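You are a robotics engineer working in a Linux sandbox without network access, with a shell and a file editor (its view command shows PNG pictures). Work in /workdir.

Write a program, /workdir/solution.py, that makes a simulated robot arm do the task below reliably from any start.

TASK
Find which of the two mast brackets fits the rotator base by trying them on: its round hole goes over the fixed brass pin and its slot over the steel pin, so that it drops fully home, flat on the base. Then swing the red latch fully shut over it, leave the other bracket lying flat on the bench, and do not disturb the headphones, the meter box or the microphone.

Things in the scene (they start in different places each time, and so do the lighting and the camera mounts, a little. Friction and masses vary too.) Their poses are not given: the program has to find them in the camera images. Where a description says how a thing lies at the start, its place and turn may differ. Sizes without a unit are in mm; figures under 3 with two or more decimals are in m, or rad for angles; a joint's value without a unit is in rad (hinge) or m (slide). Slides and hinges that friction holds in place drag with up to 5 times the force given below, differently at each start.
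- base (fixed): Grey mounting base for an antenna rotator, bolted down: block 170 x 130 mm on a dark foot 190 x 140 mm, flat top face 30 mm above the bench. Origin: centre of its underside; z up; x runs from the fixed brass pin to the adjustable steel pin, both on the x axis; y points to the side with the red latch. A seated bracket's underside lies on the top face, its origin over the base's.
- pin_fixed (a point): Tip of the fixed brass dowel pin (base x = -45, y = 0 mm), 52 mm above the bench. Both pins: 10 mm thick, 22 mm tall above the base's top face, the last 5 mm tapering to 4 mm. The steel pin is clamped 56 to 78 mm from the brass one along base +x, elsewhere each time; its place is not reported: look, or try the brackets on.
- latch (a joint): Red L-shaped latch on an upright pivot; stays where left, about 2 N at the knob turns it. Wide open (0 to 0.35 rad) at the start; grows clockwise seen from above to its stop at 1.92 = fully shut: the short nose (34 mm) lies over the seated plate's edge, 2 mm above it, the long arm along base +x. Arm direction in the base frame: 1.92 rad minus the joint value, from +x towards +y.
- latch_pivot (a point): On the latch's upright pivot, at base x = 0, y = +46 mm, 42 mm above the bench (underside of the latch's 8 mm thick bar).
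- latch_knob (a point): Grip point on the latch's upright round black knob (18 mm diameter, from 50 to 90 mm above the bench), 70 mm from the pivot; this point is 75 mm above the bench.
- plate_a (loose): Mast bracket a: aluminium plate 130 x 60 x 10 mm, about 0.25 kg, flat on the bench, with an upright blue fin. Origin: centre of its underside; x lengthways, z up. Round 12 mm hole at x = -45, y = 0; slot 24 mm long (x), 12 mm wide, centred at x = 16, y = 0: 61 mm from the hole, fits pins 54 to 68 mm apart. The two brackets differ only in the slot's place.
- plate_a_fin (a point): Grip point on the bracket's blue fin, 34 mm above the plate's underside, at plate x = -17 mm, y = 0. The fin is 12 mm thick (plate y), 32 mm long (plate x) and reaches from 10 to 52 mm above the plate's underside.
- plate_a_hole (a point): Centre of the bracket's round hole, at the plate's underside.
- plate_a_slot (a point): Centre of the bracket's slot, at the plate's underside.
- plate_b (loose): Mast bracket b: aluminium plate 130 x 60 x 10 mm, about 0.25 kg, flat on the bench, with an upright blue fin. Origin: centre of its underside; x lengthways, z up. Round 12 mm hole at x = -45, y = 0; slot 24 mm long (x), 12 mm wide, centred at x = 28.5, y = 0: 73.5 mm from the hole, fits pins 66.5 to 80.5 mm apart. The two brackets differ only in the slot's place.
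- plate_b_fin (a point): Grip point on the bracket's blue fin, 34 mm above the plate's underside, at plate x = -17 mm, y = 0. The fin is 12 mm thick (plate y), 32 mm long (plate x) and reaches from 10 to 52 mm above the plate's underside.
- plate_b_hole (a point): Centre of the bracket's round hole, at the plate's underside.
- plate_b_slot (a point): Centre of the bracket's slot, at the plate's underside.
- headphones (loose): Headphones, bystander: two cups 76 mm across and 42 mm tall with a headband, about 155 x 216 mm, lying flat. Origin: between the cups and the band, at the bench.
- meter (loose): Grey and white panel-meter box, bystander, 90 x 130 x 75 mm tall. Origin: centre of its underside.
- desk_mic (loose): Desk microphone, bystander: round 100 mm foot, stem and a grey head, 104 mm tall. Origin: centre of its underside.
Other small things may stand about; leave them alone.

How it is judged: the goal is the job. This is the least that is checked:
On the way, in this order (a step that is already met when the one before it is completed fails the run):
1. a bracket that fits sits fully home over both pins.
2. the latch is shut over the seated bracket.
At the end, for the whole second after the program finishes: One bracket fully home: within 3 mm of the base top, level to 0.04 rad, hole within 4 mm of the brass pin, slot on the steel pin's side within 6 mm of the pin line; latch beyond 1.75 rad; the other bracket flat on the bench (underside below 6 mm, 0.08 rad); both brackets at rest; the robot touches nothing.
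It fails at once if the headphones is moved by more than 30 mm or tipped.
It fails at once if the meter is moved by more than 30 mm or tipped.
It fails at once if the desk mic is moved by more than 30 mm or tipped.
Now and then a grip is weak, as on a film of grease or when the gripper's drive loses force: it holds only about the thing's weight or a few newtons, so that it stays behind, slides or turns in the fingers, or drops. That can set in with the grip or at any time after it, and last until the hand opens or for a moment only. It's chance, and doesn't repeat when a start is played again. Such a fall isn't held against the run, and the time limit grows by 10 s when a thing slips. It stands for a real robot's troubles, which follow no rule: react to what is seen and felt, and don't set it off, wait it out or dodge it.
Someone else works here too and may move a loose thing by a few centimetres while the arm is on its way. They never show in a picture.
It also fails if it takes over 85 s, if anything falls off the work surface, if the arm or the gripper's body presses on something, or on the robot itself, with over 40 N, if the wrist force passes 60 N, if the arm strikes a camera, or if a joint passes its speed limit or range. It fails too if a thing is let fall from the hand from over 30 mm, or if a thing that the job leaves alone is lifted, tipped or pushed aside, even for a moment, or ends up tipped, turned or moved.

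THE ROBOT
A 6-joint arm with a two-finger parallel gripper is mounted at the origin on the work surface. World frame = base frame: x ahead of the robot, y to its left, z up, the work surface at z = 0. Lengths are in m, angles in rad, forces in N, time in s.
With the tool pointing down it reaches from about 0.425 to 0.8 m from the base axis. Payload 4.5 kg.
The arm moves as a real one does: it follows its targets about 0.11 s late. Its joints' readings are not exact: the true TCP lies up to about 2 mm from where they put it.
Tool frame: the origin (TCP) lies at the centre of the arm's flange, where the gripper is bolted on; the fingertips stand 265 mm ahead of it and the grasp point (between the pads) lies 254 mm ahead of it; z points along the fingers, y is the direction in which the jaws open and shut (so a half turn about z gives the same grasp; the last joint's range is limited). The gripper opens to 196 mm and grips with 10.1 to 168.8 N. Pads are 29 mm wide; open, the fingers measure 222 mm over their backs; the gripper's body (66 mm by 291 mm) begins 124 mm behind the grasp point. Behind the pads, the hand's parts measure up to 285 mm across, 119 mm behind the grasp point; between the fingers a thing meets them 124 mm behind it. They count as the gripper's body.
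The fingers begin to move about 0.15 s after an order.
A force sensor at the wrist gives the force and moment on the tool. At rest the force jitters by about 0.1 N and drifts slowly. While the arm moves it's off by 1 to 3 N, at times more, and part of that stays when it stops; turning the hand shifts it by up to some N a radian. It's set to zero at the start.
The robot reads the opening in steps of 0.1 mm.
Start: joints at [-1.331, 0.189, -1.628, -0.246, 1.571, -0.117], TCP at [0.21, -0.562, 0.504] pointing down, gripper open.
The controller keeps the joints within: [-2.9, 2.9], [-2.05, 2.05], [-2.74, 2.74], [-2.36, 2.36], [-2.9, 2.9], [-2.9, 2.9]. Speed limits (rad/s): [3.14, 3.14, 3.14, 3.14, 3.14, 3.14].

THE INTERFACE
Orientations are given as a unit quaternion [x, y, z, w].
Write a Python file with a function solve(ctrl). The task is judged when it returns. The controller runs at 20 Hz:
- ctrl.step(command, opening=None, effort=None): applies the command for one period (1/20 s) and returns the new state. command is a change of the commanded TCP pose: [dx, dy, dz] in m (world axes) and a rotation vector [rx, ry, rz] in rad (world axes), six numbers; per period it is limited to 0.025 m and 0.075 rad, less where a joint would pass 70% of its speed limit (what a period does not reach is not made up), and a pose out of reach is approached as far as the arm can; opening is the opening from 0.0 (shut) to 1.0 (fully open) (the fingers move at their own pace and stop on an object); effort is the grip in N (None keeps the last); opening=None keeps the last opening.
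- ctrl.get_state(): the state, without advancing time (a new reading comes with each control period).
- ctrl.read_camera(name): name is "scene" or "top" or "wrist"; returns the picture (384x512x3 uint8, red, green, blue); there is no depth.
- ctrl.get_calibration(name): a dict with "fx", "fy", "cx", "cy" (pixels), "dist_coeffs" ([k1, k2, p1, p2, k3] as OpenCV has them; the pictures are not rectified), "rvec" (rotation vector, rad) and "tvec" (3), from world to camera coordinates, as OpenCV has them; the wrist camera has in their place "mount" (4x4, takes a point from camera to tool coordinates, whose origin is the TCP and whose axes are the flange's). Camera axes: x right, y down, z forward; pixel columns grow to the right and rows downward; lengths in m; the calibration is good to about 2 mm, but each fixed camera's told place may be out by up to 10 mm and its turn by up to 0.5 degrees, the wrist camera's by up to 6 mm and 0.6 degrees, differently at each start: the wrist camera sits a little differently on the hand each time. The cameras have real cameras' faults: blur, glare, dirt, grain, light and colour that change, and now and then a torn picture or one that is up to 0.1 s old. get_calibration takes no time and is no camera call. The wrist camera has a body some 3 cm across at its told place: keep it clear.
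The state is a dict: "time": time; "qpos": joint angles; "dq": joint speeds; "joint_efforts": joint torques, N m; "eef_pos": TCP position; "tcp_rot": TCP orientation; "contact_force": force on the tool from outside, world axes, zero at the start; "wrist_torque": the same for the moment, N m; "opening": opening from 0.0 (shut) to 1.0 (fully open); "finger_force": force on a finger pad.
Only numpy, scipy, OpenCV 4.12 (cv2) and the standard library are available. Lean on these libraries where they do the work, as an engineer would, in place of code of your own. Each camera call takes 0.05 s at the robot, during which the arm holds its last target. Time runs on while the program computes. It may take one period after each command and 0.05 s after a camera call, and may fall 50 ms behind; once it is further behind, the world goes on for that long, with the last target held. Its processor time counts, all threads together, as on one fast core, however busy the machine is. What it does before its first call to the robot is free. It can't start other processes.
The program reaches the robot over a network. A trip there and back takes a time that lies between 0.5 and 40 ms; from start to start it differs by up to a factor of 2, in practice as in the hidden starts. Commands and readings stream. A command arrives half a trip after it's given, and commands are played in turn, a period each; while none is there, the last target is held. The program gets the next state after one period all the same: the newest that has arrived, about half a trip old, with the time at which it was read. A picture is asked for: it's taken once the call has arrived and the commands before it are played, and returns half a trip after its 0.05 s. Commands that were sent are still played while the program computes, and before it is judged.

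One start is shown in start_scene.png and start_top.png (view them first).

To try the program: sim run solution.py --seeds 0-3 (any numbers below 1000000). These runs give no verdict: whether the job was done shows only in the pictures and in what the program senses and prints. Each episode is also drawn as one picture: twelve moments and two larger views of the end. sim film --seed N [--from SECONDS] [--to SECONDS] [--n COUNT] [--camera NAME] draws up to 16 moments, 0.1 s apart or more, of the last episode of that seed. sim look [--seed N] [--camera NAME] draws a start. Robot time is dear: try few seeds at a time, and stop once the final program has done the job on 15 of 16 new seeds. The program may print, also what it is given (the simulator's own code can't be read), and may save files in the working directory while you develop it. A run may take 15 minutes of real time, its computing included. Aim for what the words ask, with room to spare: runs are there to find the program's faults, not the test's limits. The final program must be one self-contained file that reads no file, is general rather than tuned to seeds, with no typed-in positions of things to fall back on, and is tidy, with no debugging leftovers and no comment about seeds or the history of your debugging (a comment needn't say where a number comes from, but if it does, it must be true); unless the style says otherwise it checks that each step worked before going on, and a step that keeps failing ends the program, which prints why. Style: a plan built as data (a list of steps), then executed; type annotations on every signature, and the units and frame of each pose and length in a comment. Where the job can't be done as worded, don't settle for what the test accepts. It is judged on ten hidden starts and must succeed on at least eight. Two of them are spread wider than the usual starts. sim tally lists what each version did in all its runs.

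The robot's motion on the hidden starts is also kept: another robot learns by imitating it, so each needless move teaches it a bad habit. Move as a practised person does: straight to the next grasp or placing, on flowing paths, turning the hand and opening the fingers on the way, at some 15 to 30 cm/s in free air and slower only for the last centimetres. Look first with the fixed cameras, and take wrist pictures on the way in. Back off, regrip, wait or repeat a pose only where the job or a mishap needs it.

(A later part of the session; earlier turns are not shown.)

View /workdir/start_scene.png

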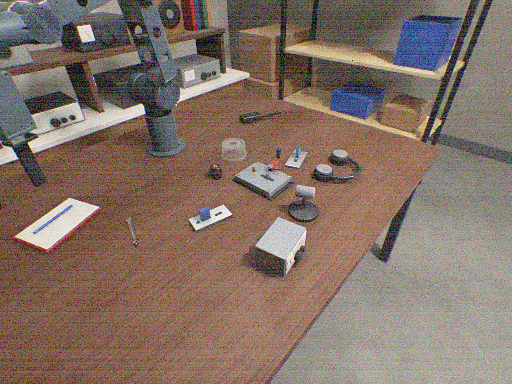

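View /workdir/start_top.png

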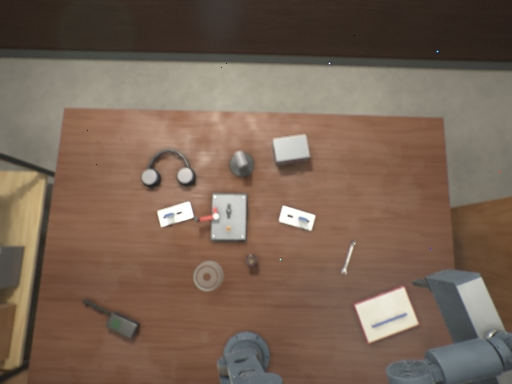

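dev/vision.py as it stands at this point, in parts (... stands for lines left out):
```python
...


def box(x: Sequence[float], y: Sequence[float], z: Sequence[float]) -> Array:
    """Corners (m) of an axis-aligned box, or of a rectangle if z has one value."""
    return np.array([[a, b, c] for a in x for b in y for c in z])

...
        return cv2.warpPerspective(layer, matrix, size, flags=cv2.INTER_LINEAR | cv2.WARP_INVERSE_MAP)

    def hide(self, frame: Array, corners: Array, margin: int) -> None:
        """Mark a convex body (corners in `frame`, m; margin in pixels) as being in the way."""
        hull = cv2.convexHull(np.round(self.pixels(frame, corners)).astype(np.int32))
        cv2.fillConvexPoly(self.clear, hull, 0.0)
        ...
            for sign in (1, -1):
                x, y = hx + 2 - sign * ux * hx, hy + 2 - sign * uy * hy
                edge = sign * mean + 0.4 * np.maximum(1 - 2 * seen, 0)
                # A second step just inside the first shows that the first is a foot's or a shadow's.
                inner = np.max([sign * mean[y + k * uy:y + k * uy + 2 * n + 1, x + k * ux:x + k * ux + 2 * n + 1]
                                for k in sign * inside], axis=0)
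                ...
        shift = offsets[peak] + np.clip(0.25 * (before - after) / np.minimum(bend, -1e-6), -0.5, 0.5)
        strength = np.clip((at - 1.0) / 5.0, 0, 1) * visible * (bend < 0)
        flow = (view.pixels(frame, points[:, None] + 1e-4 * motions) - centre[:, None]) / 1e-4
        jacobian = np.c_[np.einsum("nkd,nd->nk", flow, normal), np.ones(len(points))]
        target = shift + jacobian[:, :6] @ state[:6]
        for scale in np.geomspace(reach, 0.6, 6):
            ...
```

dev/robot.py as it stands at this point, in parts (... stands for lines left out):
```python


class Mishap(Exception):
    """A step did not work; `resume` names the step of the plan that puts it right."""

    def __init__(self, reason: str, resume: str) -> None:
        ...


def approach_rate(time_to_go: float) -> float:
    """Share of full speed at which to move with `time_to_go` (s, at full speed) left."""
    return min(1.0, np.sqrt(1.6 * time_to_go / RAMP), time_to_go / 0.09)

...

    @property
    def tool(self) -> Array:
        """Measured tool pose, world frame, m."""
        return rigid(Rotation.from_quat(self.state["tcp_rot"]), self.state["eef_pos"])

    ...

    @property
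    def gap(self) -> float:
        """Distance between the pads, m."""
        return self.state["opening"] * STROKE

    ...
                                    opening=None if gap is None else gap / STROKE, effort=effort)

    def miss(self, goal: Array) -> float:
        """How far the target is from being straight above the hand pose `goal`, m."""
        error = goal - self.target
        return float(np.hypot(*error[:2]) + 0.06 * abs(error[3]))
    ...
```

```bash
cd /workdir; cat > solution.py <<'E'
"""Seat the mast bracket that fits on the rotator base, then shut the latch over it.

The fixed cameras find the parts and tell which bracket to try first. The wrist camera corrects each
approach and measures the held bracket against the base. Touch decides whether the bracket goes home;
one that does not is put back and the other is tried.

Lengths are in m, angles in rad, forces in N, times in s. A "frame" or "pose" is a 4x4 transform.
"""
from __future__ import annotations

from dataclasses import dataclass, field
from typing import Any, Callable, Sequence

import cv2
import numpy as np
from scipy.ndimage import gaussian_filter1d
from scipy.spatial.transform import Rotation

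Array = np.ndarray

# ---------------------------------------------------------------- the parts
# Base frame, m
BASE_SIZE = (0.170, 0.130)
BASE_TOP = 0.030
PIN_TIP = 0.052
BRASS_X = -0.045
PIN_GAPS = np.arange(0.056, 0.0781, 0.001)  # possible distances between the pins
TRACK = (-0.007, 0.051, 0.006)  # dark track of the steel pin: x from, x to, half width
CLAMP_HALF = 0.010  # half width of the dark square under the steel pin
PIVOT = np.array([0.0, 0.046, 0.0])
# Latch frame (origin on the bench under the pivot, x along the long arm), m
LATCH_TOP = 0.050
KNOB = np.array([0.070, 0.0, 0.075])
# Latch joint, rad
LATCH_OPEN = 0.2
LATCH_CLEAR = 0.55  # up to here the nose is out of a bracket's way
LATCH_STOP = 1.92
# Plate frame, m
PLATE_SIZE = (0.130, 0.060)
PLATE_TOP = 0.010
HOLE_X = -0.045
SLOT_X = {"a": 0.016, "b": 0.0285}
FIN = np.array([-0.017, 0.0, 0.034])
FIN_TOP = 0.052
GAP_SPLIT = 0.06725  # middle of the pin distances that both brackets take; a fits below, b above
# Tool frame, m
GRASP_DEPTH = 0.254
FINGERTIP_DEPTH = 0.265
STROKE = 0.196


# ---------------------------------------------------------------- geometry
def pose(xyz: Sequence[float], yaw: float = 0.0) -> Array:
    """Transform from a shift (m) and a turn about z (rad)."""
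    c, s = np.cos(yaw), np.sin(yaw)
    return np.array([[c, -s, 0, xyz[0]], [s, c, 0, xyz[1]], [0, 0, 1, xyz[2]], [0, 0, 0, 1.0]])


def rigid(rotation: Rotation, xyz: Sequence[float] = (0, 0, 0)) -> Array:
    """Transform from a rotation and a shift (m)."""
    out = pose(xyz)
    out[:3, :3] = rotation.as_matrix()
    return out


def apply(frame: Array, points: Array) -> Array:
    """Points (m) taken from `frame` to its parent frame."""
    return np.asarray(points) @ frame[:3, :3].T + frame[:3, 3]


def yaw_of(frame: Array) -> float:
    """Heading of a frame's x axis in its parent frame, rad."""
    return float(np.arctan2(frame[1, 0], frame[0, 0]))


def tilt_of(frame: Array) -> float:
    """Angle between a frame's z axis and its parent's, rad."""
    return float(np.arccos(np.clip(frame[2, 2], -1, 1)))


def levelled(frame: Array, z: float = 0.0) -> Array:
    """The frame, set level at the height `z` (m) in its parent frame."""
    return pose([frame[0, 3], frame[1, 3], z], yaw_of(frame))


def wrap(angle: float) -> float:
    """The same angle in -pi..pi, rad."""
    return (angle + np.pi) % (2 * np.pi) - np.pi


def box(x: Sequence[float], y: Sequence[float], z: Sequence[float]) -> Array:
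    """Corners (m) of an axis-aligned box, or of a rectangle if z has one value."""
    return np.array([[a, b, c] for a in x for b in y for c in z])


def disc(x: float, radius: float, z: Sequence[float]) -> Array:
    """Rim points (m) of an upright cylinder that stands on the x axis."""
    turn = np.linspace(0, 2 * np.pi, 12, endpoint=False)
    return np.array([[x + radius * np.cos(a), radius * np.sin(a), c] for a in turn for c in z])


def rim(x_centre: float, size: Sequence[float], z: float, sign: float = 1.0) -> Array:
    """Edge samples of a level rectangle on the x axis: rows of point (m) and unit normal, which
    points to the darker side: outwards for sign 1, inwards for sign -1."""
    rows = []
    for axis in (0, 1):
        count = round(size[axis] / 0.008)
        for u in np.linspace(-size[axis] / 2, size[axis] / 2, 2 * count + 1)[1::2]:
            for side in (-1, 1):
                v = side * size[1 - axis] / 2
                rows.append([x_centre + u, v, z, 0, sign * side, 0] if axis == 0
                            else [x_centre + v, u, z, sign * side, 0, 0])
    return np.array(rows, float)


def latch_frame(base: Array, angle: float) -> Array:
    """World pose (m) of the latch at a joint value (rad), given the base's world pose."""
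    return base @ pose(PIVOT, LATCH_STOP - angle)


@dataclass(frozen=True)
class Face:
    """A part's bright rectangular top face, in the part's frame, m."""
    size: tuple[float, float]
    top: float
    edges: Array


BASE_FACE = Face(BASE_SIZE, BASE_TOP, rim(0, BASE_SIZE, BASE_TOP))
PLATE_FACE = Face(PLATE_SIZE, PLATE_TOP, rim(0, PLATE_SIZE, PLATE_TOP))
PLATE_BODY = box((-0.065, 0.065), (-0.030, 0.030), (0, PLATE_TOP))  # plate frame, m
# Outline and slot of each bracket, measured from the grip point on its fin, m
GRIP_EDGES = {kind: np.r_[PLATE_FACE.edges, rim(x, (0.024, 0.012), PLATE_TOP, -1)] - np.r_[FIN, 0, 0, 0]
              for kind, x in SLOT_X.items()}
HALF_TURN = pose([0, 0, 0], np.pi)


# ---------------------------------------------------------------- pictures
class View:
    """An undistorted picture and the world pose (m) of the camera that took it."""

    def __init__(self, picture: Array, calibration: dict[str, Any], camera: Array) -> None:
        self.matrix = np.array([[calibration["fx"], 0, calibration["cx"]],
                                [0, calibration["fy"], calibration["cy"]], [0, 0, 1]])
        self.to_camera = np.linalg.inv(camera)
        self.rgb = cv2.undistort(picture, self.matrix, np.asarray(calibration["dist_coeffs"])).astype(np.float32)
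        self.metal = self.rgb[..., 2] - 0.4 * self.rgb[..., 0]  # high on bare metal, low on wood and in shadow
        self.clear = np.zeros_like(self.metal)  # 0 where the hand or its load is in the way
        self.clear[4:-4, 4:-4] = 1

    def projection(self, frame: Array) -> Array:
        """3x4 matrix from points in `frame` (world pose, m) to pixels."""
        return self.matrix @ (self.to_camera @ frame)[:3]

    def pixels(self, frame: Array, points: Array) -> Array:
        """Where points (m) in `frame` (world pose) appear."""
        matrix = self.projection(frame)
        image = points @ matrix[:, :3].T + matrix[:, 3]
        return image[..., :2] / image[..., 2:]

    def pixel_size(self, frame: Array) -> float:
        """Width of a pixel at the origin of `frame` (world pose), m."""
        return float((self.to_camera @ frame)[2, 3] / self.matrix[0, 0])

    def homography(self, frame: Array, half: Sequence[float], cell: float) -> tuple[Array, tuple[int, int]]:
        """Map from a grid (half extents and cell, m) on the xy plane of `frame` to pixels, and the grid's size."""
        nx, ny = round(half[0] / cell), round(half[1] / cell)
        grid = np.array([[cell, 0, -nx * cell], [0, cell, -ny * cell], [0, 0, 0], [0, 0, 1]])
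        return self.projection(frame) @ grid, (2 * nx + 1, 2 * ny + 1)

    def overhead(self, layer: Array, frame: Array, half: Sequence[float], cell: float) -> Array:
        """A layer of the picture, resampled on a grid (half extents and cell, m) on the xy plane of `frame`."""
        matrix, size = self.homography(frame, half, cell)
        return cv2.warpPerspective(layer, matrix, size, flags=cv2.INTER_LINEAR | cv2.WARP_INVERSE_MAP)

    def hide(self, frame: Array, corners: Array, margin: int) -> None:
        """Mark a convex body (corners in `frame`, m; margin in pixels) as being in the way."""
        hull = cv2.convexHull(np.round(self.pixels(frame, corners)).astype(np.int32))
        cv2.fillConvexPoly(self.clear, hull, 0.0)
        cv2.polylines(self.clear, [hull], True, 0.0, 2 * margin)


def sample(layer: Array, pixels: Array) -> Array:
    """A layer's values at a two-dimensional array of pixel positions."""
    return cv2.remap(layer, pixels.astype(np.float32), None, cv2.INTER_LINEAR)


def search_face(view: View, face: Face, around: Array, reach: float, turns: Array, cell: float,
                count: int = 1) -> list[tuple[float, Array]]:
    """Scores (up to 1) and world poses of the best matches of a level face within `reach` (m) of the
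    world pose `around`, tried at `turns` (rad) from it on a grid of `cell` (m)."""
    centre, pixel = around[:3, 3], view.pixel_size(around)
    hx, hy, n = round(face.size[0] / 2 / cell), round(face.size[1] / 2 / cell), round(reach / cell)
    half = ((n + hx + 2) * cell, (n + hy + 2) * cell)
    smooth = cv2.GaussianBlur(view.metal, (0, 0), max(0.6, 0.7 * cell / pixel))
    insets = np.arange(round(max(0.006, 3 * pixel) / cell), round(max(0.013, 3 * pixel) / cell) + 1)
    found = []
    for yaw in yaw_of(around) + turns:
        plane = pose(centre + [0, 0, face.top], yaw)
        patch = view.overhead(smooth, plane, half, cell)
        clear = cv2.erode(view.overhead(view.clear, plane, half, cell), None)
        gx, gy = cv2.Sobel(patch, -1, 1, 0, scale=1 / 8), cv2.Sobel(patch, -1, 0, 1, scale=1 / 8)
        gain = clear / (cv2.magnitude(gx, gy) + 4.0)
        sides = []
        for slope, kernel, (ux, uy) in ((gx, (1, 2 * hy - 1), (1, 0)), (gy, (2 * hx - 1, 1), (0, 1))):
            seen = cv2.blur(clear, kernel)
            rise = cv2.blur(slope * gain, kernel) / np.maximum(seen, 0.5)
            for sign in (1, -1):
                x, y = hx + 2 - sign * ux * hx, hy + 2 - sign * uy * hy
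                cuts = [np.s_[y + k * uy:y + k * uy + 2 * n + 1, x + k * ux:x + k * ux + 2 * n + 1]
                        for k in (0, *(sign * insets))]
                hidden = np.maximum(1 - 2 * seen[cuts[0]], 0)
                # A second step just inside the first shows that the first is a foot's or a shadow's.
                inner = np.max([sign * rise[cut] for cut in cuts[1:]], axis=0)
                sides.append(sign * rise[cuts[0]] + 0.3 * hidden - np.maximum(inner - 0.35, 0))
        score = 0.7 * np.mean(sides, axis=0) + 0.3 * np.min(sides, axis=0)
        for _ in range(count):
            _, best, _, (x, y) = cv2.minMaxLoc(score)
            found.append((best, pose(centre, yaw) @ pose([(x - n) * cell, (y - n) * cell, 0])))
            cv2.circle(score, (x, y), 2 * hy, -1.0, -1)
    return best_apart(found, 0.9 * face.size[1], count)


def best_apart(found: list[tuple[float, Array]], distance: float, count: int) -> list[tuple[float, Array]]:
    """The `count` best-scored world poses that lie more than `distance` (m) from each other."""
    kept: list[tuple[float, Array]] = []
    for score, place in sorted(found, key=lambda item: -item[0]):
        if len(kept) < count and all(np.linalg.norm(place[:2, 3] - other[:2, 3]) > distance for _, other in kept):
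            kept.append((score, place))
    return kept


@dataclass
class Fit:
    """A model's edges fitted to a picture."""
    frame: Array  # world pose, m
    support: float  # share of the visible edge samples that agree with it
    spread: Array  # standard deviations in its own frame: x, y, z (m), roll, pitch, yaw (rad)

    def pins_down(self, within: float, support: float = 0.55) -> bool:
        """Whether enough edges agree to give x and y to `within` (m)."""
        return self.support >= support and bool(max(self.spread[:2]) < within)


# Prior deviations of a fit, in the model's frame: x, y, z (m), roll, pitch, yaw (rad)
LYING_FLAT = (0.006, 0.006, 0.010, 1e-4, 1e-4, 0.06)
LYING_ANYHOW = (0.010, 0.010, 0.020, 0.25, 0.25, 0.1)
IN_THE_JAWS = (0.006, 0.004, 0.004, 1e-4, 0.12, 0.02)


def fit_edges(view: View, edges: Array, guess: Array, prior: Sequence[float],
              reaches: Sequence[float] = (4, 3, 2), signed: bool = True) -> Fit:
    """Fit edge samples to the picture, starting from the world pose `guess` (m) and looking `reaches`
    pixels to either side, in turn. Unless `signed`, either side of an edge may be the darker one."""
    points, normals, rows = edges[:, :3], edges[:, 3:], np.arange(len(edges))
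    stretch = points[:, None] + np.cross(normals, [0, 0, 1])[:, None] * np.linspace(-0.003, 0.003, 5)[:, None]
    motions = np.stack([np.broadcast_to(axis, points.shape) for axis in np.eye(3)]
                       + [np.cross(axis, points) for axis in np.eye(3)], axis=1)
    stiffness = np.diag(1 / np.square(np.r_[prior, 0.7]))  # the last unknown is the bloom of bright faces, pixels
    state, frame = np.zeros(7), guess
    for reach in reaches:
        centre, strip = view.pixels(frame, points), view.pixels(frame, stretch)
        along = strip[:, -1] - strip[:, 0]
        normal = along[:, ::-1] * [1, -1] / np.linalg.norm(along, axis=1, keepdims=True)
        normal *= np.sign(np.sum(normal * (view.pixels(frame, points + 1e-3 * normals) - centre), axis=1))[:, None]
        offsets = np.arange(-reach - 2, reach + 2.1, 0.5)
        grid = (strip[:, :, None] + normal[:, None, None] * offsets[:, None]).reshape(len(points), -1, 2)
        visible = sample(view.clear, grid).min(axis=1) > 0.99
        profile = sample(view.metal, grid).reshape(len(points), 5, -1).mean(axis=1)
        fall = -2 * gaussian_filter1d(profile, 1.4, axis=1, order=1, mode="nearest")
        fall = fall if signed else np.abs(fall)
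        peak = 4 + np.argmax((fall * np.exp(-0.5 * (offsets / (1.2 * reach)) ** 2))[:, 4:-4], axis=1)
        before, at, after = (fall[rows, peak + k] for k in (-1, 0, 1))
        bend = before - 2 * at + after
        shift = offsets[peak] + np.clip(0.25 * (before - after) / np.minimum(bend, -1e-6), -0.5, 0.5)
        strength = np.clip((at - 1.0) / 5.0, 0, 1) * visible * (bend < 0)
        flow = (view.pixels(frame, points[:, None] + 1e-4 * motions) - centre[:, None]) / 1e-4
        jacobian = np.c_[np.einsum("nkd,nd->nk", flow, normal), np.ones(len(points))]
        target = shift + jacobian[:, :6] @ state[:6]
        for scale in np.geomspace(reach, 0.7, 6):
            weight = strength / (1 + ((target - jacobian @ state) / scale) ** 2) ** 2 / 0.6 ** 2
            information = jacobian.T @ (jacobian * weight[:, None]) + stiffness
            state = np.linalg.solve(information, jacobian.T @ (weight * target))
        frame = guess @ rigid(Rotation.from_rotvec(state[3:6]), state[:3])
    agree = (strength > 0.2) & (np.abs(target - jacobian @ state) < 0.9)
    return Fit(frame, agree.sum() / max(visible.sum(), 16), np.sqrt(np.diag(np.linalg.inv(information)))[:6])


def track(view: View, face: Face, around: Array, reach: float, turn: float) -> Fit:
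    """Fit of a level face that lies within `reach` (m) and `turn` (rad) of the world pose `around`."""
    turns = np.linspace(-turn, turn, 2 * int(np.ceil(turn * face.size[0] / 0.011)) + 1)
    cell = max(0.002, reach / 22, view.pixel_size(around))
    return fit_edges(view, face.edges, search_face(view, face, around, reach, turns, cell)[0][1], LYING_FLAT)


def marking_misfits(view: View, frame: Array, top: float, half: Sequence[float],
                    drawings: Sequence[Sequence[Sequence[Array]]]) -> Array:
    """How badly each drawing explains a face (height `top` and half extents in `frame`, m); 0 is best.
    A drawing is a list of paints, a paint a list of convex bodies; later paints cover earlier ones.
    Each paint's colour is fitted, and must be darker in red than the face."""
    cell = max(0.001, view.pixel_size(frame) / 3)
    plane = frame @ pose([0, 0, top])
    matrix, size = view.homography(plane, half, cell)
    seen = view.overhead(view.clear, plane, half, cell).ravel() > 0.99
    if seen.mean() < 0.5:
        return np.zeros(len(drawings))
    colours = view.overhead(view.rgb, plane, half, cell).reshape(-1, 3)[seen]
    ramps = np.indices(size[::-1]).reshape(2, -1).T[seen] / size[0]
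    to_grid, blur = np.linalg.inv(matrix), view.pixel_size(frame) / cell
    errors = []
    for drawing in drawings:
        canvas = np.zeros((size[1] * 3, size[0] * 3), np.uint8)
        for index, paint in enumerate(drawing, 1):
            for body in paint:
                corners = cv2.perspectiveTransform(view.pixels(frame, body)[None], to_grid)[0]
                hull = cv2.convexHull(np.round((3 * corners + 1) * 16).astype(np.int32))
                cv2.fillConvexPoly(canvas, hull, index, shift=4)
        masks = [cv2.GaussianBlur(cv2.resize(np.float32(canvas == index), size, interpolation=cv2.INTER_AREA),
                                  (0, 0), blur).ravel()[seen] for index in range(1, len(drawing) + 1)]
        design = np.column_stack([np.ones(len(ramps)), ramps] + masks)
        design[:, 3:] *= np.linalg.lstsq(design, colours[:, 0])[0][3:] < 0
        errors.append(np.mean((colours - design @ np.linalg.lstsq(design, colours)[0]) ** 2) + 4.0)
    return np.log(errors / np.min(errors))


def plate_misfits(view: View, plate: Array) -> Array:
    """Misfits of a bracket at a world pose (m): [as posed, turned by half a turn] x [a, b]."""
    fin = ((FIN[0] - 0.016, FIN[0] + 0.016), (-0.006, 0.006))
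    drawings = []
    for turn in (np.eye(4), HALF_TURN):
        for x in SLOT_X.values():
            holes = [box((x - 0.012, x + 0.012), (-0.006, 0.006), [PLATE_TOP]), disc(HOLE_X, 0.006, [PLATE_TOP])]
            paints = [holes, [box(*fin, (PLATE_TOP, FIN_TOP))], [box(*fin, [FIN_TOP])]]
            drawings.append([[apply(turn, body) for body in paint] for paint in paints])
    return marking_misfits(view, plate, PLATE_TOP, (0.057, 0.020), drawings).reshape(2, 2)


def gap_misfits(view: View, base: Array) -> Array:
    """Misfit of each of PIN_GAPS, given the base's world pose (m)."""
    middle, half = np.mean(TRACK[:2]), (TRACK[1] - TRACK[0]) / 2
    drawings = [[[box((-half, half), (-TRACK[2], TRACK[2]), [BASE_TOP])],
                 [box((x - CLAMP_HALF, x + CLAMP_HALF), (-CLAMP_HALF, CLAMP_HALF), [BASE_TOP])],
                 [np.r_[disc(x, 0.005, (BASE_TOP, PIN_TIP - 0.005)), disc(x, 0.002, [PIN_TIP])]]]
                for x in BRASS_X + PIN_GAPS - middle]
    return marking_misfits(view, base @ pose([middle, 0, 0]), BASE_TOP, (0.038, 0.020), drawings)


def find_latch(view: View, base: Array) -> tuple[float, float]:
    """The latch's joint value (rad) and how much redder than its surroundings it looks (grey levels),
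    given the base's world pose (m)."""
    red = view.rgb[..., 0] - 1.6 * view.rgb[..., 1] + 0.6 * view.rgb[..., 2]
    across = np.array([-12, -9, -5, 0, 5, 9, 12]) / 1000
    points = np.array([[[x, y, LATCH_TOP] for y in across] for x in np.linspace(0.014, 0.056, 12)]
                      + [[[x, -y, LATCH_TOP] for x in across] for y in np.linspace(0.014, 0.031, 6)])
    angles = np.arange(-0.1, LATCH_STOP + 0.15, 0.02)
    grid = np.concatenate([view.pixels(latch_frame(base, angle), points) for angle in angles])
    seen = (sample(view.clear, grid).min(axis=1) > 0.99).reshape(len(angles), -1)
    contrast = (sample(red, grid) @ np.array([-3, -3, 4, 4, 4, -3, -3]) / 12).reshape(len(angles), -1)
    scores = gaussian_filter1d((contrast * seen).sum(axis=1) / np.maximum(seen.sum(axis=1), 9), 1.5)
    return float(np.clip(angles[np.argmax(scores)], 0, LATCH_STOP)), float(scores.max())


# ---------------------------------------------------------------- the arm
PERIOD = 0.05  # s
TRAVEL_SPEED = 0.28  # m/s
TURN_SPEED = 1.4  # rad/s
LIFT_SPEED = 0.22  # m/s
RAMP = 0.35  # s from rest to full speed
TWIST_LIMIT = 2.87  # rad, of the last joint
TURN_RADIUS = 0.06  # m per rad: how a turn of the hand is weighed against a shift
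FUNNEL = 0.045  # m from the goal, within which the hand leaves its cruising height


def approach_rate(time_to_go: float) -> float:
    """Share of full speed at which to move with `time_to_go` (s, at full speed) left."""
    return min(1.0, np.sqrt(1.6 * time_to_go / RAMP), time_to_go / 0.09)


def beyond(force: Array, threshold: float) -> Array:
    """The part of each component of a force that exceeds a threshold, N."""
    return force - np.clip(force, -threshold, threshold)


class Arm:
    """The arm with its hand pointing down. A "hand pose" is [x, y, z, yaw]: the grasp point (world, m)
    and the heading of the tool's x axis (world, rad, not wrapped)."""

    def __init__(self, ctrl: Any) -> None:
        self.ctrl = ctrl
        self.state = ctrl.get_state()
        self.calibration = {name: ctrl.get_calibration(name) for name in ("top", "scene", "wrist")}
        self.target = np.r_[self.state["eef_pos"] - [0, 0, GRASP_DEPTH], yaw_of(self.tool)]  # commanded hand pose
        self.velocity = np.zeros(4)  # commanded: world, m/s and rad/s
        self.drift = 0.0  # measured sideways speed, m/s
        self.bias = np.zeros(6)  # force (N) and moment (N m) read in free air, world axes
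        x, y = self.target[:2]
        # How far the wrist sits beside the plane in which the arm bends, m
        self.wrist_offset = np.hypot(x, y) * np.sin(np.arctan2(y, x) - self.state["qpos"][0])

    @property
    def tool(self) -> Array:
        """Measured tool pose, world frame, m."""
        return rigid(Rotation.from_quat(self.state["tcp_rot"]), self.state["eef_pos"])

    @property
    def hand(self) -> Array:
        """Measured pose of the grasp point, with z up and x along the tool's x, world frame, m."""
        return self.tool @ rigid(Rotation.from_euler("x", np.pi), [0, 0, GRASP_DEPTH])

    @property
    def gap(self) -> float:
        """Distance between the pads, m."""
        return self.state["opening"] * STROKE

    @property
    def wrench(self) -> Array:
        """Force (N) and moment about the flange (N m) from contacts, world axes."""
        return np.r_[self.state["contact_force"], self.state["wrist_torque"]] - self.bias

    def tare(self, share: float = 1.0) -> None:
        """Take the present wrench, or a share of it, for that of free air."""
        self.bias = self.bias + share * self.wrench

    def reachable(self, frame: Array, near: float | None = None) -> Array:
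        """The hand pose at `frame` (world, m), its yaw limited to the last joint's range; if a yaw
        `near` (rad) is given, it stays at that end of the range unless it lies far beyond it."""
        x, y, z = frame[:3, 3]
        shoulder = np.arctan2(y, x) - np.arcsin(self.wrist_offset / np.hypot(x, y))
        twist = wrap(yaw_of(frame) - shoulder)
        if near is not None and abs(near + wrap(yaw_of(frame) - near) - shoulder) < TWIST_LIMIT + 0.4:
            twist = near + wrap(yaw_of(frame) - near) - shoulder
        return np.array([x, y, z, shoulder + np.clip(twist, -TWIST_LIMIT, TWIST_LIMIT)])

    def miss(self, goal: Array) -> float:
        """How far the target is from being straight above the hand pose `goal`, m."""
        error = goal - self.target
        return float(np.hypot(*error[:2]) + TURN_RADIUS * abs(error[3]))

    def drive(self, velocity: Sequence[float], gap: float | None = None, effort: float | None = None) -> None:
        """One period at a hand velocity (world, m/s and rad/s), with a pad distance (m) and a grip (N)."""
        self.velocity = np.array(velocity, float)
        change, before, since = self.velocity * PERIOD, self.tool, self.state["time"]
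        self.target = self.target + change
        self.state = self.ctrl.step(np.r_[change[:3], 0, 0, change[3]],
                                    opening=None if gap is None else gap / STROKE, effort=effort)
        moved = np.linalg.inv(before) @ self.tool
        self.drift = ((np.hypot(*moved[:2, 3]) + TURN_RADIUS * abs(yaw_of(moved)))
                      / max(self.state["time"] - since, PERIOD))

    def accelerate(self, wanted: Array, gap: float | None = None) -> None:
        """One period, changing smoothly towards a hand velocity (world, m/s and rad/s); pad distance in m."""
        change = wanted - self.velocity
        level = max(np.hypot(*change[:2]) / TRAVEL_SPEED, abs(change[3]) / TURN_SPEED) * RAMP / PERIOD
        upright = abs(change[2]) / LIFT_SPEED * RAMP / PERIOD
        self.drive(self.velocity + change / np.maximum([level, level, upright, level], 1), gap)

    def steer(self, goal: Array, cruise: float, gap: float | None = None, slack: float = 0.001) -> bool:
        """One period on the way to the hand pose `goal`: up to the height `cruise` (world, m), round the
        arm's own axis, and down a funnel. True once the target is over it and within `slack` (m) in height."""
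        x, y, z, yaw = self.target
        radius, miss = np.hypot(x, y), self.miss(goal)
        outward = np.hypot(*goal[:2]) - radius
        around = radius * wrap(np.arctan2(goal[1], goal[0]) - np.arctan2(y, x))
        error = np.array([(outward * x - around * y) / radius, (outward * y + around * x) / radius, 0, goal[3] - yaw])
        time_to_go = max(np.hypot(outward, around) / TRAVEL_SPEED, abs(error[3]) / TURN_SPEED, 1e-9)
        wanted = error / time_to_go * approach_rate(time_to_go)
        top = max(cruise, goal[2])
        floor = np.interp(miss, [0.002, FUNNEL, 0.5], [goal[2], top, top + 0.1])
        height = max(top if miss > FUNNEL else goal[2], min(z, floor))
        if miss > FUNNEL:
            wanted *= np.clip((z - cruise + 0.035) / 0.02, 0, 1)
        wanted[2] = np.sign(height - z) * LIFT_SPEED * approach_rate(abs(height - z) / LIFT_SPEED)
        self.accelerate(wanted, gap)
        return self.miss(goal) < 0.001 and abs(self.target[2] - goal[2]) < slack

    def halt(self) -> None:
        """Come smoothly to rest."""
        while np.abs(self.velocity).max() > 1e-9:
            self.accelerate(np.zeros(4))

    def lower(self, speed_at: Callable[[float], float], free: float, firm: float, limit: float,
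              gap: float | None = None, effort: float | None = None) -> bool:
        """Feel the way down, giving way to side forces, at `speed_at` (m/s) the measured height of the grasp
        point. Nothing is touched above the height `free`; a touch below `firm` ends the move, a higher one
        only if it holds against a press. All heights are world z, m. False if `limit` is passed untouched."""
        heights: list[float] = []
        self.tare()
        while self.target[2] > limit and len(heights) < 80:
            z, force = self.hand[2, 3], self.wrench[:3]
            if z > free and np.linalg.norm(force) < 6:
                self.tare(0.5)
            if force[2] < 4 and (not heights or heights[0] - z > 0.004):
                heights, rate = [], -speed_at(z)
            elif not heights:
                heights, rate = [z], max(0.0, z - self.target[2] - 0.0015) / PERIOD  # take back the target's lead
                if z < firm:
                    self.drive([0, 0, rate, 0])
                    return True
            else:
                heights.append(z)
                rate = np.clip((force[2] - 13) * 0.0004, -0.006, 0.02) - 0.004 * (force[2] < 6)
                if force[2] > 7 and (z < firm or (len(heights) > 10 and heights[-9] - z < 0.0003)):
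                    return True
            self.drive([*np.clip(0.0009 * beyond(force[:2], 2.0), -0.015, 0.015), rate, 0], gap, effort)
        return bool(heights)

    def close_fingers(self, effort: float) -> float:
        """Grip with `effort` (N), giving way to large forces; returns the pad distance, m."""
        gaps = [self.gap]
        while len(gaps) < 30 and not (len(gaps) > 5 and abs(gaps[-1] - gaps[-2]) < 0.0003):
            self.drive([*np.clip(0.0006 * beyond(self.wrench[:3], 8.0), -0.02, 0.02), 0], 0.0, effort)
            gaps.append(self.gap)
        return self.gap

    def open_fingers(self, gap: float) -> None:
        """Start opening to a pad distance (m), and wait until the pads have let go."""
        enough = min(self.gap + 0.003, gap - 0.003)
        for _ in range(20):
            self.drive(np.zeros(4), gap)
            if self.gap > enough:
                return

    def look(self, name: str) -> View:
        """A picture from the named camera."""
        calibration, tool, half = self.calibration[name], self.tool, self.gap / 2
        picture = self.ctrl.read_camera(name)
        self.state = self.ctrl.get_state()
        if name != "wrist":
            to_camera = rigid(Rotation.from_rotvec(calibration["rvec"]), calibration["tvec"])
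            return View(picture, calibration, np.linalg.inv(to_camera))
        view = View(cv2.medianBlur(picture, 3), calibration, tool @ calibration["mount"])
        view.hide(tool, box((-0.033, 0.033), (-0.15, 0.15), (0.08, 0.124)), 12)  # gripper body, tool frame, m
        for side in (-1, 1):
            view.hide(tool, box((-0.015, 0.015), (side * half, side * (half + 0.014)), (0.14, FINGERTIP_DEPTH)), 6)
        return view


# ---------------------------------------------------------------- the job
# Heights of the grasp point, world z, m
CRUISE = 0.150  # a held bracket clears the tallest thing on the bench
KNOB_CRUISE = 0.128  # the fingertips clear the same
SEAT_HOVER = PIN_TIP + FIN[2] + 0.007
# Pad distances, m
FIN_OPENING = 0.040
KNOB_OPENING = 0.044
# Grips, N
FIN_GRIP = 60.0
KNOB_GRIP = 20.0
SLACK_GRIP = 12.0
# The ring that the arm reaches lies within this distance (m) of this point ahead of it (world, m)
WORKSPACE = pose([0.55, 0.0, 0.0])
WORKSPACE_REACH = 0.55
# Shifts of the aim for repeated tries at the pins, base frame, m
AIM_SHIFTS = [(0.0, 0.0), (0.0, 0.0), (-0.005, 0.0), (0.005, 0.0), (0.0, -0.004), (0.0, 0.004)]
TIME_LIMIT = 80.0  # s


class Mishap(Exception):
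    """A step did not work; `resume` names the step of the plan that puts it right."""

    def __init__(self, reason: str, resume: str) -> None:
        super().__init__(reason)
        self.resume = resume


@dataclass
class Job:
    """What is known of the scene."""
    arm: Arm
    base: Array = field(init=False)  # world pose, m
    latch: float = 0.0  # joint value, rad
    pin_gap: float = 0.0  # m
    plates: dict[str, Array] = field(default_factory=dict)  # world poses, m
    homes: dict[str, Array] = field(default_factory=dict)  # world poses (m) of the places they were taken from
    wanted: str = ""  # the bracket that is believed to fit
    kind: str = ""  # the bracket that is being handled
    just_found: bool = False  # it has just been measured from a standstill
    first_grip: Array = field(init=False)  # pose of its grip point in the hand frame as first seen, m
    grip: Array = field(init=False)  # the same as last seen
    grip_height: float = FIN[2]  # of the grasp point over its underside, m
    blocked: int = 0  # failed tries at the pins with this bracket
    felt_home: bool = False  # it came to rest at the height of the base's top


def survey(job: Job) -> None:
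    """Find the base, the latch and the brackets with the fixed cameras, and choose a bracket."""
    views = [job.arm.look("top"), job.arm.look("scene")]
    turns = np.arange(0, np.pi, np.pi / 24)

    def locate(face: Face, reach: float, count: int) -> list[list[tuple[View, Array]]]:
        """For each of `count` parts: the views that show it, each with its world pose (m) there."""
        found = search_face(views[0], face, WORKSPACE, reach, turns, 0.005, count + 2)
        if found[count - 1][0] < found[count][0] + 0.15:  # the top camera leaves doubt: ask both
            found += search_face(views[1], face, WORKSPACE, reach, turns, 0.005, count + 1)
            found = [(sum(search_face(view, face, place, 0.03, np.linspace(-0.1, 0.1, 3), 0.004)[0][0]
                          for view in views), place) for _, place in found]
        parts = []
        for _, place in best_apart(found, face.size[1], count):
            fits = [(view, track(view, face, place, 0.03, 0.08)) for view in views]
            parts.append([(view, fit.frame) for view, fit in fits if fit.support > 0.5])
        if len(parts) < count or not all(parts):
            raise Mishap("the fixed cameras do not show all the parts", "survey")
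        return parts

    sights = locate(BASE_FACE, 0.3, 1)[0]
    readings = [[find_latch(view, frame @ turn) for view, frame in sights] for turn in (np.eye(4), HALF_TURN)]
    turned = int(np.argmax([sum(redness for _, redness in reading) for reading in readings]))
    sights = [(view, frame @ HALF_TURN if turned else frame) for view, frame in sights]
    job.base, job.latch = levelled(sights[0][1]), readings[turned][0][0]
    misfit = sum(gap_misfits(view, frame) for view, frame in sights)
    job.pin_gap = float(np.average(PIN_GAPS, weights=np.exp(-20 * (misfit - misfit.min()))))

    plates = locate(PLATE_FACE, WORKSPACE_REACH, 2)
    misfits = [sum(plate_misfits(view, frame) for view, frame in sights) for sights in plates]
    best = [misfit.min(axis=0) for misfit in misfits]
    columns = (0, 1) if best[0][0] + best[1][1] < best[0][1] + best[1][0] else (1, 0)
    for sights, misfit, column in zip(plates, misfits, columns):
        frame = sights[0][1]
        job.plates["ab"[column]] = levelled(frame @ HALF_TURN if np.argmin(misfit[:, column]) else frame)
    job.kind = job.wanted = "a" if job.pin_gap < GAP_SPLIT else "b"
    print(f"the pins look {1000 * job.pin_gap:.1f} mm apart: trying bracket {job.wanted} first")


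def is_news(arm: Arm, old: Array, new: Array) -> bool:
    """Whether two world poses (m) differ by more than a late picture from the moving hand would explain."""
    change = np.linalg.inv(old) @ new
    return bool(np.hypot(*change[:2, 3]) + TURN_RADIUS * abs(yaw_of(change)) > 0.07 * arm.drift)


def on_bench(plate: Array) -> bool:
    """Whether a bracket at this world pose (m) lies flat on the bench."""
    return bool(plate[2, 3] < 0.001 and tilt_of(plate) < 0.01)


def pick(job: Job) -> None:
    """Go to the bracket, following it with the wrist camera, and grip its fin."""
    arm, plate = job.arm, job.plates[job.kind]
    flat, sure, doubts, since_picture = on_bench(plate), job.just_found, 0, 99
    job.just_found = False
    goal = arm.reachable(plate @ pose(FIN), arm.target[3])
    above_fin = FIN_TOP - FIN[2] + FINGERTIP_DEPTH - GRASP_DEPTH + 0.012  # over the grip point, m
    low = arm.miss(goal) < 0.012 and arm.target[2] < goal[2] + 0.015  # the fingers already stand round the fin
    while True:
        stay_up = 0.0 if flat and (sure or low) else above_fin
        arrived = arm.steer(goal + [0, 0, stay_up, 0], max(CRUISE, goal[2] + 0.07), FIN_OPENING, 0.002)
        if arrived and (sure or low):
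            break
        since_picture += 1
        if flat and not low and arm.miss(goal) < 0.05 and since_picture >= 4 and (
                not sure or arm.target[2] > goal[2] + above_fin + 0.02):
            since_picture, steady = 0, arm.drift < 0.05
            fit = track(arm.look("wrist"), PLATE_FACE, plate, 0.055 if not sure else 0.02, 0.4 if not sure else 0.08)
            if fit.pins_down(0.0025) and fit.spread[5] < 0.02:
                if is_news(arm, plate, fit.frame):
                    plate = job.plates[job.kind] = levelled(fit.frame)
                    goal = arm.reachable(plate @ pose(FIN), goal[3])
                sure = steady and arm.miss(goal) < 0.01
            elif steady:
                doubts += 1
            if doubts > 2 and not sure:
                raise Mishap("the bracket is not where it was seen", "find bracket")
    if flat:
        arm.tare()
    else:
        arm.lower(lambda z: 0.02, goal[2] + above_fin - 0.005, np.inf, goal[2] + 0.002)
    if not 0.009 < arm.close_fingers(FIN_GRIP) < 0.016:
        raise Mishap("the fingers did not close on the fin", "find bracket")

    hand = arm.hand
    job.grip_height = hand[2, 3] if flat else FIN[2]
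    expected = np.linalg.inv(hand) @ plate @ pose(FIN)
    pitch = Rotation.from_euler("y", -np.arcsin(expected[2, 0]))
    job.grip = rigid(pitch, [expected[0, 3], 0, expected[2, 3]])
    measure_grip(job, arm.look("wrist"), hand)
    job.first_grip = job.grip
    if flat or job.kind not in job.homes:
        job.homes.setdefault(job.kind, levelled(hand @ job.grip @ pose(-FIN)))
    if job.kind != job.wanted or abs(job.grip[2, 0]) > 0.15:
        raise Mishap("the bracket has to be laid flat on the bench", "put back")


def measure_grip(job: Job, view: View, hand: Array) -> bool:
    """Update how the bracket sits in the fingers, from a picture taken at the world pose `hand` (m).
    False if the picture does not show it."""
    edges = GRIP_EDGES[job.kind]
    fit = fit_edges(view, edges, hand @ job.grip, IN_THE_JAWS, (6, 3, 2), signed=False)
    if fit.support < 0.75:
        guesses = [rigid(Rotation.from_euler("y", pitch), [job.grip[0, 3], job.grip[1, 3], drop])
                   for pitch in (-0.2, 0.2, 0.4, 0.6) for drop in (0.0, -0.015)]
        other = max((fit_edges(view, edges, hand @ guess, IN_THE_JAWS, (8, 4, 2)) for guess in guesses),
                    key=lambda item: item.support)
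        fit = other if other.support > max(0.65, fit.support + 0.2) else fit
    if fit.pins_down(0.002, 0.5):
        job.grip = np.linalg.inv(hand) @ fit.frame
    return fit.pins_down(0.002, 0.5)


def has_slipped(job: Job) -> bool:
    """Whether the bracket's far end has moved in the hand since it was gripped."""
    end = np.array([PLATE_SIZE[0] / 2, 0, PLATE_TOP]) - FIN
    moved = apply(job.grip, end) - apply(job.first_grip, end)
    return bool(abs(moved[0]) > 0.004 or abs(moved[2]) > 0.009)


def check_held(job: Job) -> None:
    """Raise a mishap if the bracket has left the fingers; until then, note where it is."""
    if job.arm.gap < 0.008:
        raise Mishap("the bracket slipped out of the fingers", "find bracket")
    job.plates[job.kind] = levelled(job.arm.hand @ pose(-FIN))


def hand_for(job: Job, plate: Array, height: float) -> Array:
    """The hand pose, at a height (world z, m), that holds the bracket over a world pose (m)."""
    end = np.array([PLATE_SIZE[0] / 2, 0, PLATE_TOP]) - FIN  # the far end is the part that is seen best
    held = pose(apply(job.grip, end), yaw_of(job.grip)) @ pose(-end - FIN)
    return job.arm.reachable(levelled(plate @ np.linalg.inv(levelled(held)), height))


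def carry(job: Job) -> None:
    """Carry the bracket to just over the pins, lining it up with the base in the wrist camera."""
    arm = job.arm
    shift = pose([*AIM_SHIFTS[job.blocked % len(AIM_SHIFTS)], 0])
    goal, lined_up, doubts, since_picture = hand_for(job, job.base @ shift, SEAT_HOVER), False, 0, 0
    while not (arm.steer(goal, CRUISE, slack=0.004) and lined_up):
        check_held(job)
        since_picture += 1
        near = arm.miss(goal) < 0.02
        if lined_up or since_picture < (3 if near else 10):
            continue
        since_picture, hand, steady = 0, arm.hand, near and arm.drift < 0.02
        view = arm.look("wrist")
        measure_grip(job, view, hand)
        if has_slipped(job):
            raise Mishap("the bracket slid or turned in the fingers", "put back")
        if near:
            view.hide(hand @ job.grip @ pose(-FIN), PLATE_BODY, 3)
            fit = track(view, BASE_FACE, job.base, 0.025, 0.05)
            if not fit.pins_down(0.0012):
                doubts += steady
            elif steady or is_news(arm, job.base, fit.frame):
                job.base = levelled(fit.frame)
            goal = hand_for(job, job.base @ shift, SEAT_HOVER)
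            lined_up = doubts > 2 or (steady and fit.pins_down(0.0012) and arm.miss(goal) < 0.003)


def try_on(job: Job) -> None:
    """Lower the bracket over the pins by feel, and let go if it goes home."""
    arm, rise = job.arm, job.grip_height

    def speed_at(z: float) -> float:
        """Sinking speed (m/s) at a height of the grasp point (world z, m): slow where the bracket may touch."""
        return float(np.interp(z - rise, [0.036, 0.040, 0.045, 0.047, 0.056, 0.066],
                               [0.012, 0.035, 0.035, 0.018, 0.018, 0.05]))

    arm.lower(speed_at, PIN_TIP + rise + 0.003, BASE_TOP + rise + 0.005, BASE_TOP + rise - 0.004)
    check_held(job)
    hand = arm.hand
    above_home = hand[2, 3] - rise - BASE_TOP
    job.felt_home = -0.003 < above_home < 0.004
    if above_home < 0.008:
        job.base = levelled(hand @ pose([job.grip[0, 3], 0, 0]) @ pose(-FIN))
        job.plates[job.kind] = levelled(job.base, BASE_TOP)
        arm.open_fingers(KNOB_OPENING)
        return

    force, moment = arm.wrench.reshape(2, 3) @ hand[:3, :3]
    contact_x = (-(GRASP_DEPTH + rise) * force[0] - moment[1]) / max(force[2], 1.0)  # hand frame, m
    measure_grip(job, arm.look("wrist"), hand)
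    job.blocked += 1
    close_call = abs(job.pin_gap - GAP_SPLIT) < 0.004
    if (contact_x > 0.012 and (close_call or job.blocked > 1)) or job.blocked % len(AIM_SHIFTS) == 0:
        job.wanted, job.blocked = "b" if job.kind == "a" else "a", 0
        raise Mishap(f"bracket {job.kind} stands on the steel pin and does not fit", "put back")
    if has_slipped(job):
        raise Mishap("the bracket slid or turned in the fingers", "put back")
    clear = np.r_[arm.target[:2], SEAT_HOVER, arm.target[3]]
    while not arm.steer(clear, CRUISE):
        check_held(job)
    raise Mishap("the bracket missed the pins", "carry")


def put_back(job: Job) -> None:
    """Lay the held bracket down where it was taken from."""
    arm, home = job.arm, job.homes[job.kind]
    droop = max(0.0, -apply(job.grip @ pose(-FIN), PLATE_BODY)[:, 2].min() - FIN[2])  # below a good grip's, m
    hover = FIN[2] + droop + 0.012
    goal = hand_for(job, home, hover)
    while not arm.steer(goal, CRUISE + droop, slack=0.004):
        check_held(job)
    # In a slack grip a bracket that hangs askew turns flat as it meets the bench.
    arm.lower(lambda z: 0.02, hover - 0.003, FIN[2] + 0.004, FIN[2] - 0.003,
              effort=SLACK_GRIP if droop > 0.01 else None)
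    arm.open_fingers(FIN_OPENING)
    fit = track(arm.look("wrist"), PLATE_FACE, home, 0.025, 0.15)
    if not fit.pins_down(0.0025):
        raise Mishap("the bracket is not seen on the bench", "find bracket")
    job.plates[job.kind], job.kind = levelled(fit.frame), job.wanted


def search_plate(job: Job, view: View, around: Array) -> Fit | None:
    """The handled bracket, lying level or askew on anything near the world pose `around` (m)."""
    other = job.plates["b" if job.kind == "a" else "a"]
    edges, fits = GRIP_EDGES[job.kind] + np.r_[FIN, 0, 0, 0], []
    for height in (0.0, 0.025, 0.05):
        for score, place in search_face(view, PLATE_FACE, levelled(around, height), 0.16,
                                        np.arange(0, np.pi, np.pi / 24), 0.004, 2):
            if np.linalg.norm(place[:2, 3] - other[:2, 3]) > 0.05:
                fit = fit_edges(view, PLATE_FACE.edges, place, LYING_ANYHOW, (8, 5, 3, 2))
                misfit = plate_misfits(view, fit.frame)[:, "ab".index(job.kind)]
                start = fit.frame @ HALF_TURN if np.argmin(misfit) else fit.frame
                fit = fit_edges(view, edges, start, LYING_ANYHOW, (3, 2), signed=False)
                fits.append((fit.support + 0.5 * score + 0.3 * min(np.ptp(misfit), 1), fit))
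    fit = max(fits, key=lambda item: item[0], default=(0, None))[1]
    return fit if fit is not None and fit.pins_down(0.003) else None


def is_seated(base: Array, plate: Array) -> bool:
    """Whether a bracket is home, given its world pose and the base's (m) from the same picture."""
    seat = np.linalg.inv(base) @ plate
    return bool(np.hypot(*seat[:2, 3]) < 0.005 and abs(yaw_of(seat)) < 0.08
                and seat[2, 3] < BASE_TOP + 0.012 and tilt_of(seat) < 0.17)


def find_bracket(job: Job) -> None:
    """Look for the bracket from above, after it has slipped away or was not where it should be."""
    arm, last = job.arm, job.plates[job.kind]
    arm.halt()
    arm.open_fingers(FIN_OPENING)
    for height, back in ((0.16, 0.045), (0.24, 0.07)):  # viewpoints: world z and distance behind the fin, m
        goal = arm.reachable(levelled(last @ pose([FIN[0] - back, 0, 0]), height), arm.target[3])
        while not (arm.steer(goal, CRUISE, FIN_OPENING) and arm.drift < 0.01):
            pass
        view = arm.look("wrist")
        fit = search_plate(job, view, last)
        if fit is not None:
            break
    else:
        raise Mishap("the bracket is nowhere to be seen", "find bracket")
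    plate = fit.frame
    if plate[2, 3] < 0.014 and tilt_of(plate) < 0.15:
        plate = levelled(fit_edges(view, PLATE_FACE.edges, levelled(plate), LYING_FLAT).frame)
    job.plates[job.kind], job.just_found = plate, True
    base = track(view, BASE_FACE, job.base, 0.02, 0.05)
    if base.pins_down(0.002):
        angle, redness = find_latch(view, base.frame)
        job.latch = angle if redness > 30 else job.latch
        if is_seated(base.frame, plate):
            job.felt_home, job.wanted = True, job.kind
            raise Mishap("the bracket has dropped home by itself", "reach knob")
    if job.kind != job.wanted and on_bench(plate):
        job.kind, job.just_found = job.wanted, False


def knob_pose(job: Job, angle: float) -> Array:
    """The hand pose on the knob at a joint value of the latch (rad), the jaws across the long arm."""
    return job.arm.reachable(latch_frame(job.base, angle) @ pose(KNOB))


def grip_knob(job: Job) -> None:
    """Go to the latch's knob and grip it."""
    arm = job.arm
    while not arm.steer(knob_pose(job, job.latch), KNOB_CRUISE, KNOB_OPENING, 0.003):
        pass
    arm.tare()
    if not 0.014 < arm.close_fingers(KNOB_GRIP) < 0.023:
        raise Mishap("the fingers did not close on the knob", "withdraw")


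def reach_knob(job: Job) -> None:
    """Rise from the bracket, check on the way that it is home, and grip the knob."""
    arm = job.arm
    while arm.target[2] < KNOB_CRUISE - 0.03 and arm.miss(knob_pose(job, job.latch)) > FUNNEL:
        arm.steer(knob_pose(job, job.latch), KNOB_CRUISE, KNOB_OPENING)
    view = arm.look("wrist")
    base = track(view, BASE_FACE, job.base, 0.015, 0.0)
    edges = GRIP_EDGES[job.kind] + np.r_[FIN, 0, 0, 0]
    plate = fit_edges(view, edges, base.frame @ pose([0, 0, BASE_TOP]), LYING_ANYHOW, signed=False)
    if not job.felt_home and not (plate.pins_down(0.002) and is_seated(base.frame, plate.frame)):
        raise Mishap("the bracket is not home", "find bracket")
    angle, redness = find_latch(view, base.frame)
    if base.pins_down(0.002) and redness > 30:
        job.latch = angle
    grip_knob(job)


def swing(job: Job, end: float) -> None:
    """Swing the gripped latch to a joint value (rad), or to its stop, and let go of it."""
    arm, angle, rate, drag = job.arm, job.latch, 0.0, 0.0
    way = np.sign(end - angle)
    overrun = 0.12 if end == LATCH_STOP else 0.0  # rad, within which the stop is felt for
    while way * (end - angle) > -overrun:
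        to_go = way * (end - angle)
        rate = min(rate + TURN_SPEED * PERIOD / RAMP, 1.3, 0.3 + 4.5 * max(to_go - 0.05, 0))
        axes = arm.hand[:3, :3]
        radial, tangential, upward = arm.wrench[:3] @ axes
        if to_go > 0.15:
            drag += 0.3 * (way * tangential - drag)
        elif way * tangential > drag + 5:
            break
        if np.linalg.norm(arm.wrench[:3]) > 30:
            break
        ease = axes @ (0.001 * beyond(np.array([radial, 0, upward]), 2.5))
        step = knob_pose(job, angle + way * rate * PERIOD) - knob_pose(job, angle)
        arm.drive(step / PERIOD + np.r_[np.clip(ease, -0.02, 0.02), 0])
        angle += way * rate * PERIOD
    job.latch = float(np.clip(angle, 0, LATCH_STOP)) if arm.gap > 0.012 else job.latch
    arm.open_fingers(KNOB_OPENING)


def clear_latch(job: Job) -> None:
    """Open the latch if it has been knocked into the bracket's way."""
    if job.latch > LATCH_CLEAR:
        grip_knob(job)
        swing(job, LATCH_OPEN)
        job.just_found = False


def shut_latch(job: Job) -> None:
    """Swing the latch to its stop."""
    swing(job, LATCH_STOP)


def withdraw(job: Job) -> None:
    """Lift the hand clear and check that the latch is shut."""
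    arm = job.arm
    arm.open_fingers(KNOB_OPENING)
    for goal in (np.r_[arm.target[:2], 0.11, arm.target[3]], arm.reachable(job.base @ pose([0.02, 0.03, CRUISE]))):
        while not arm.steer(goal, 0.13, KNOB_OPENING, 0.01 if goal[2] < CRUISE else 0.001):
            pass
    view = arm.look("wrist")
    base = track(view, BASE_FACE, job.base, 0.015, 0.05)
    angle, redness = find_latch(view, base.frame if base.pins_down(0.003) else job.base)
    job.latch = angle if redness > 25 else job.latch
    if job.latch < LATCH_STOP - 0.12:
        job.felt_home = False
        raise Mishap(f"the latch stands at {job.latch:.2f} rad", "reach knob")


@dataclass(frozen=True)
class Step:
    """One step of the plan."""
    name: str
    action: Callable[[Job], None]
    then: str | None  # the step that follows if it works; None ends the job
    tries: int  # how many times it may fail before the program gives up


PLAN = [
    Step("survey", survey, then="pick", tries=3),
    Step("pick", pick, then="carry", tries=6),
    Step("carry", carry, then="try on", tries=6),
    Step("try on", try_on, then="reach knob", tries=12),
    Step("reach knob", reach_knob, then="shut latch", tries=4),
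    Step("shut latch", shut_latch, then="withdraw", tries=1),
    Step("withdraw", withdraw, then=None, tries=4),
    # Reached only after a mishap:
    Step("put back", put_back, then="pick", tries=4),
    Step("find bracket", find_bracket, then="clear latch", tries=3),
    Step("clear latch", clear_latch, then="pick", tries=2),
]


def solve(ctrl: Any) -> None:
    """Execute the plan."""
    job = Job(Arm(ctrl))
    steps = {step.name: step for step in PLAN}
    failures = dict.fromkeys(steps, 0)
    name: str | None = PLAN[0].name
    while name is not None:
        step = steps[name]
        try:
            step.action(job)
            name = step.then
        except Mishap as mishap:
            failures[name] += 1
            print(f"{job.arm.state['time']:.1f} s, {name}: {mishap}")
            if failures[name] >= step.tries:
                print(f"giving up: the step '{name}' keeps failing")
                return job.arm.halt()
            name = mishap.resume
    print(f"done: bracket {job.kind} is home and the latch stands at {job.latch:.2f} rad")
E
cat > dev/dbg.py <<'E'


import sys as _sys
_fe=fit_edges
_J=[]
def fit_edges(view,edges,guess,prior,*a,**k):
    f=_fe(view,edges,guess,prior,*a,**k)
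    fr=_sys._getframe(1); who=fr.f_code.co_name
    if who=='track': who=fr.f_back.f_code.co_name
    if who not in('<genexpr>','locate') and _J:
        T=f.frame
        if who=='measure_grip': T=np.linalg.inv(fr.f_locals['hand'])@T
        arm=_J[0].arm
        print(f"  {arm.state['time']:.2f} {who}{len(edges)} {(T[:3,3]*1e3).round(1)} rpy {Rotation.from_matrix(T[:3,:3]).as_euler('xyz').round(3)} sup {f.support:.2f} sp {(f.spread[[0,1,5]]*1e3).round(1)} z {arm.target[2]*1e3:.0f} dr {arm.drift:.3f}")
    return f
_fl=find_latch
def find_latch(v,b):
    r=_fl(v,b)
    if _sys._getframe(1).f_code.co_name!='survey': print('  latch',np.round(r,2))
    return r
def _wrap(st):
    def act(job):
        _J[:]=[job]; print(f"{job.arm.state['time']:.2f} > {st.name}", f"h {job.arm.hand[2,3]*1e3:.1f} gh {job.grip_height*1e3:.1f} latch {job.latch:.2f} twist {job.arm.state['qpos'][5]:.2f}"); st.action(job)
    return Step(st.name,act,st.then,st.tries)
PLAN=[_wrap(s) for s in PLAN]
np.set_printoptions(suppress=True)
E
cat > dev/go.sh <<'E'
#!/bin/bash
cd /workdir; cat solution.py dev/dbg.py $2 dev/rec.py > dev/try.py; sim run dev/try.py --seeds $1
E
chmod +x dev/go.sh; dev/go.sh 0-2
```

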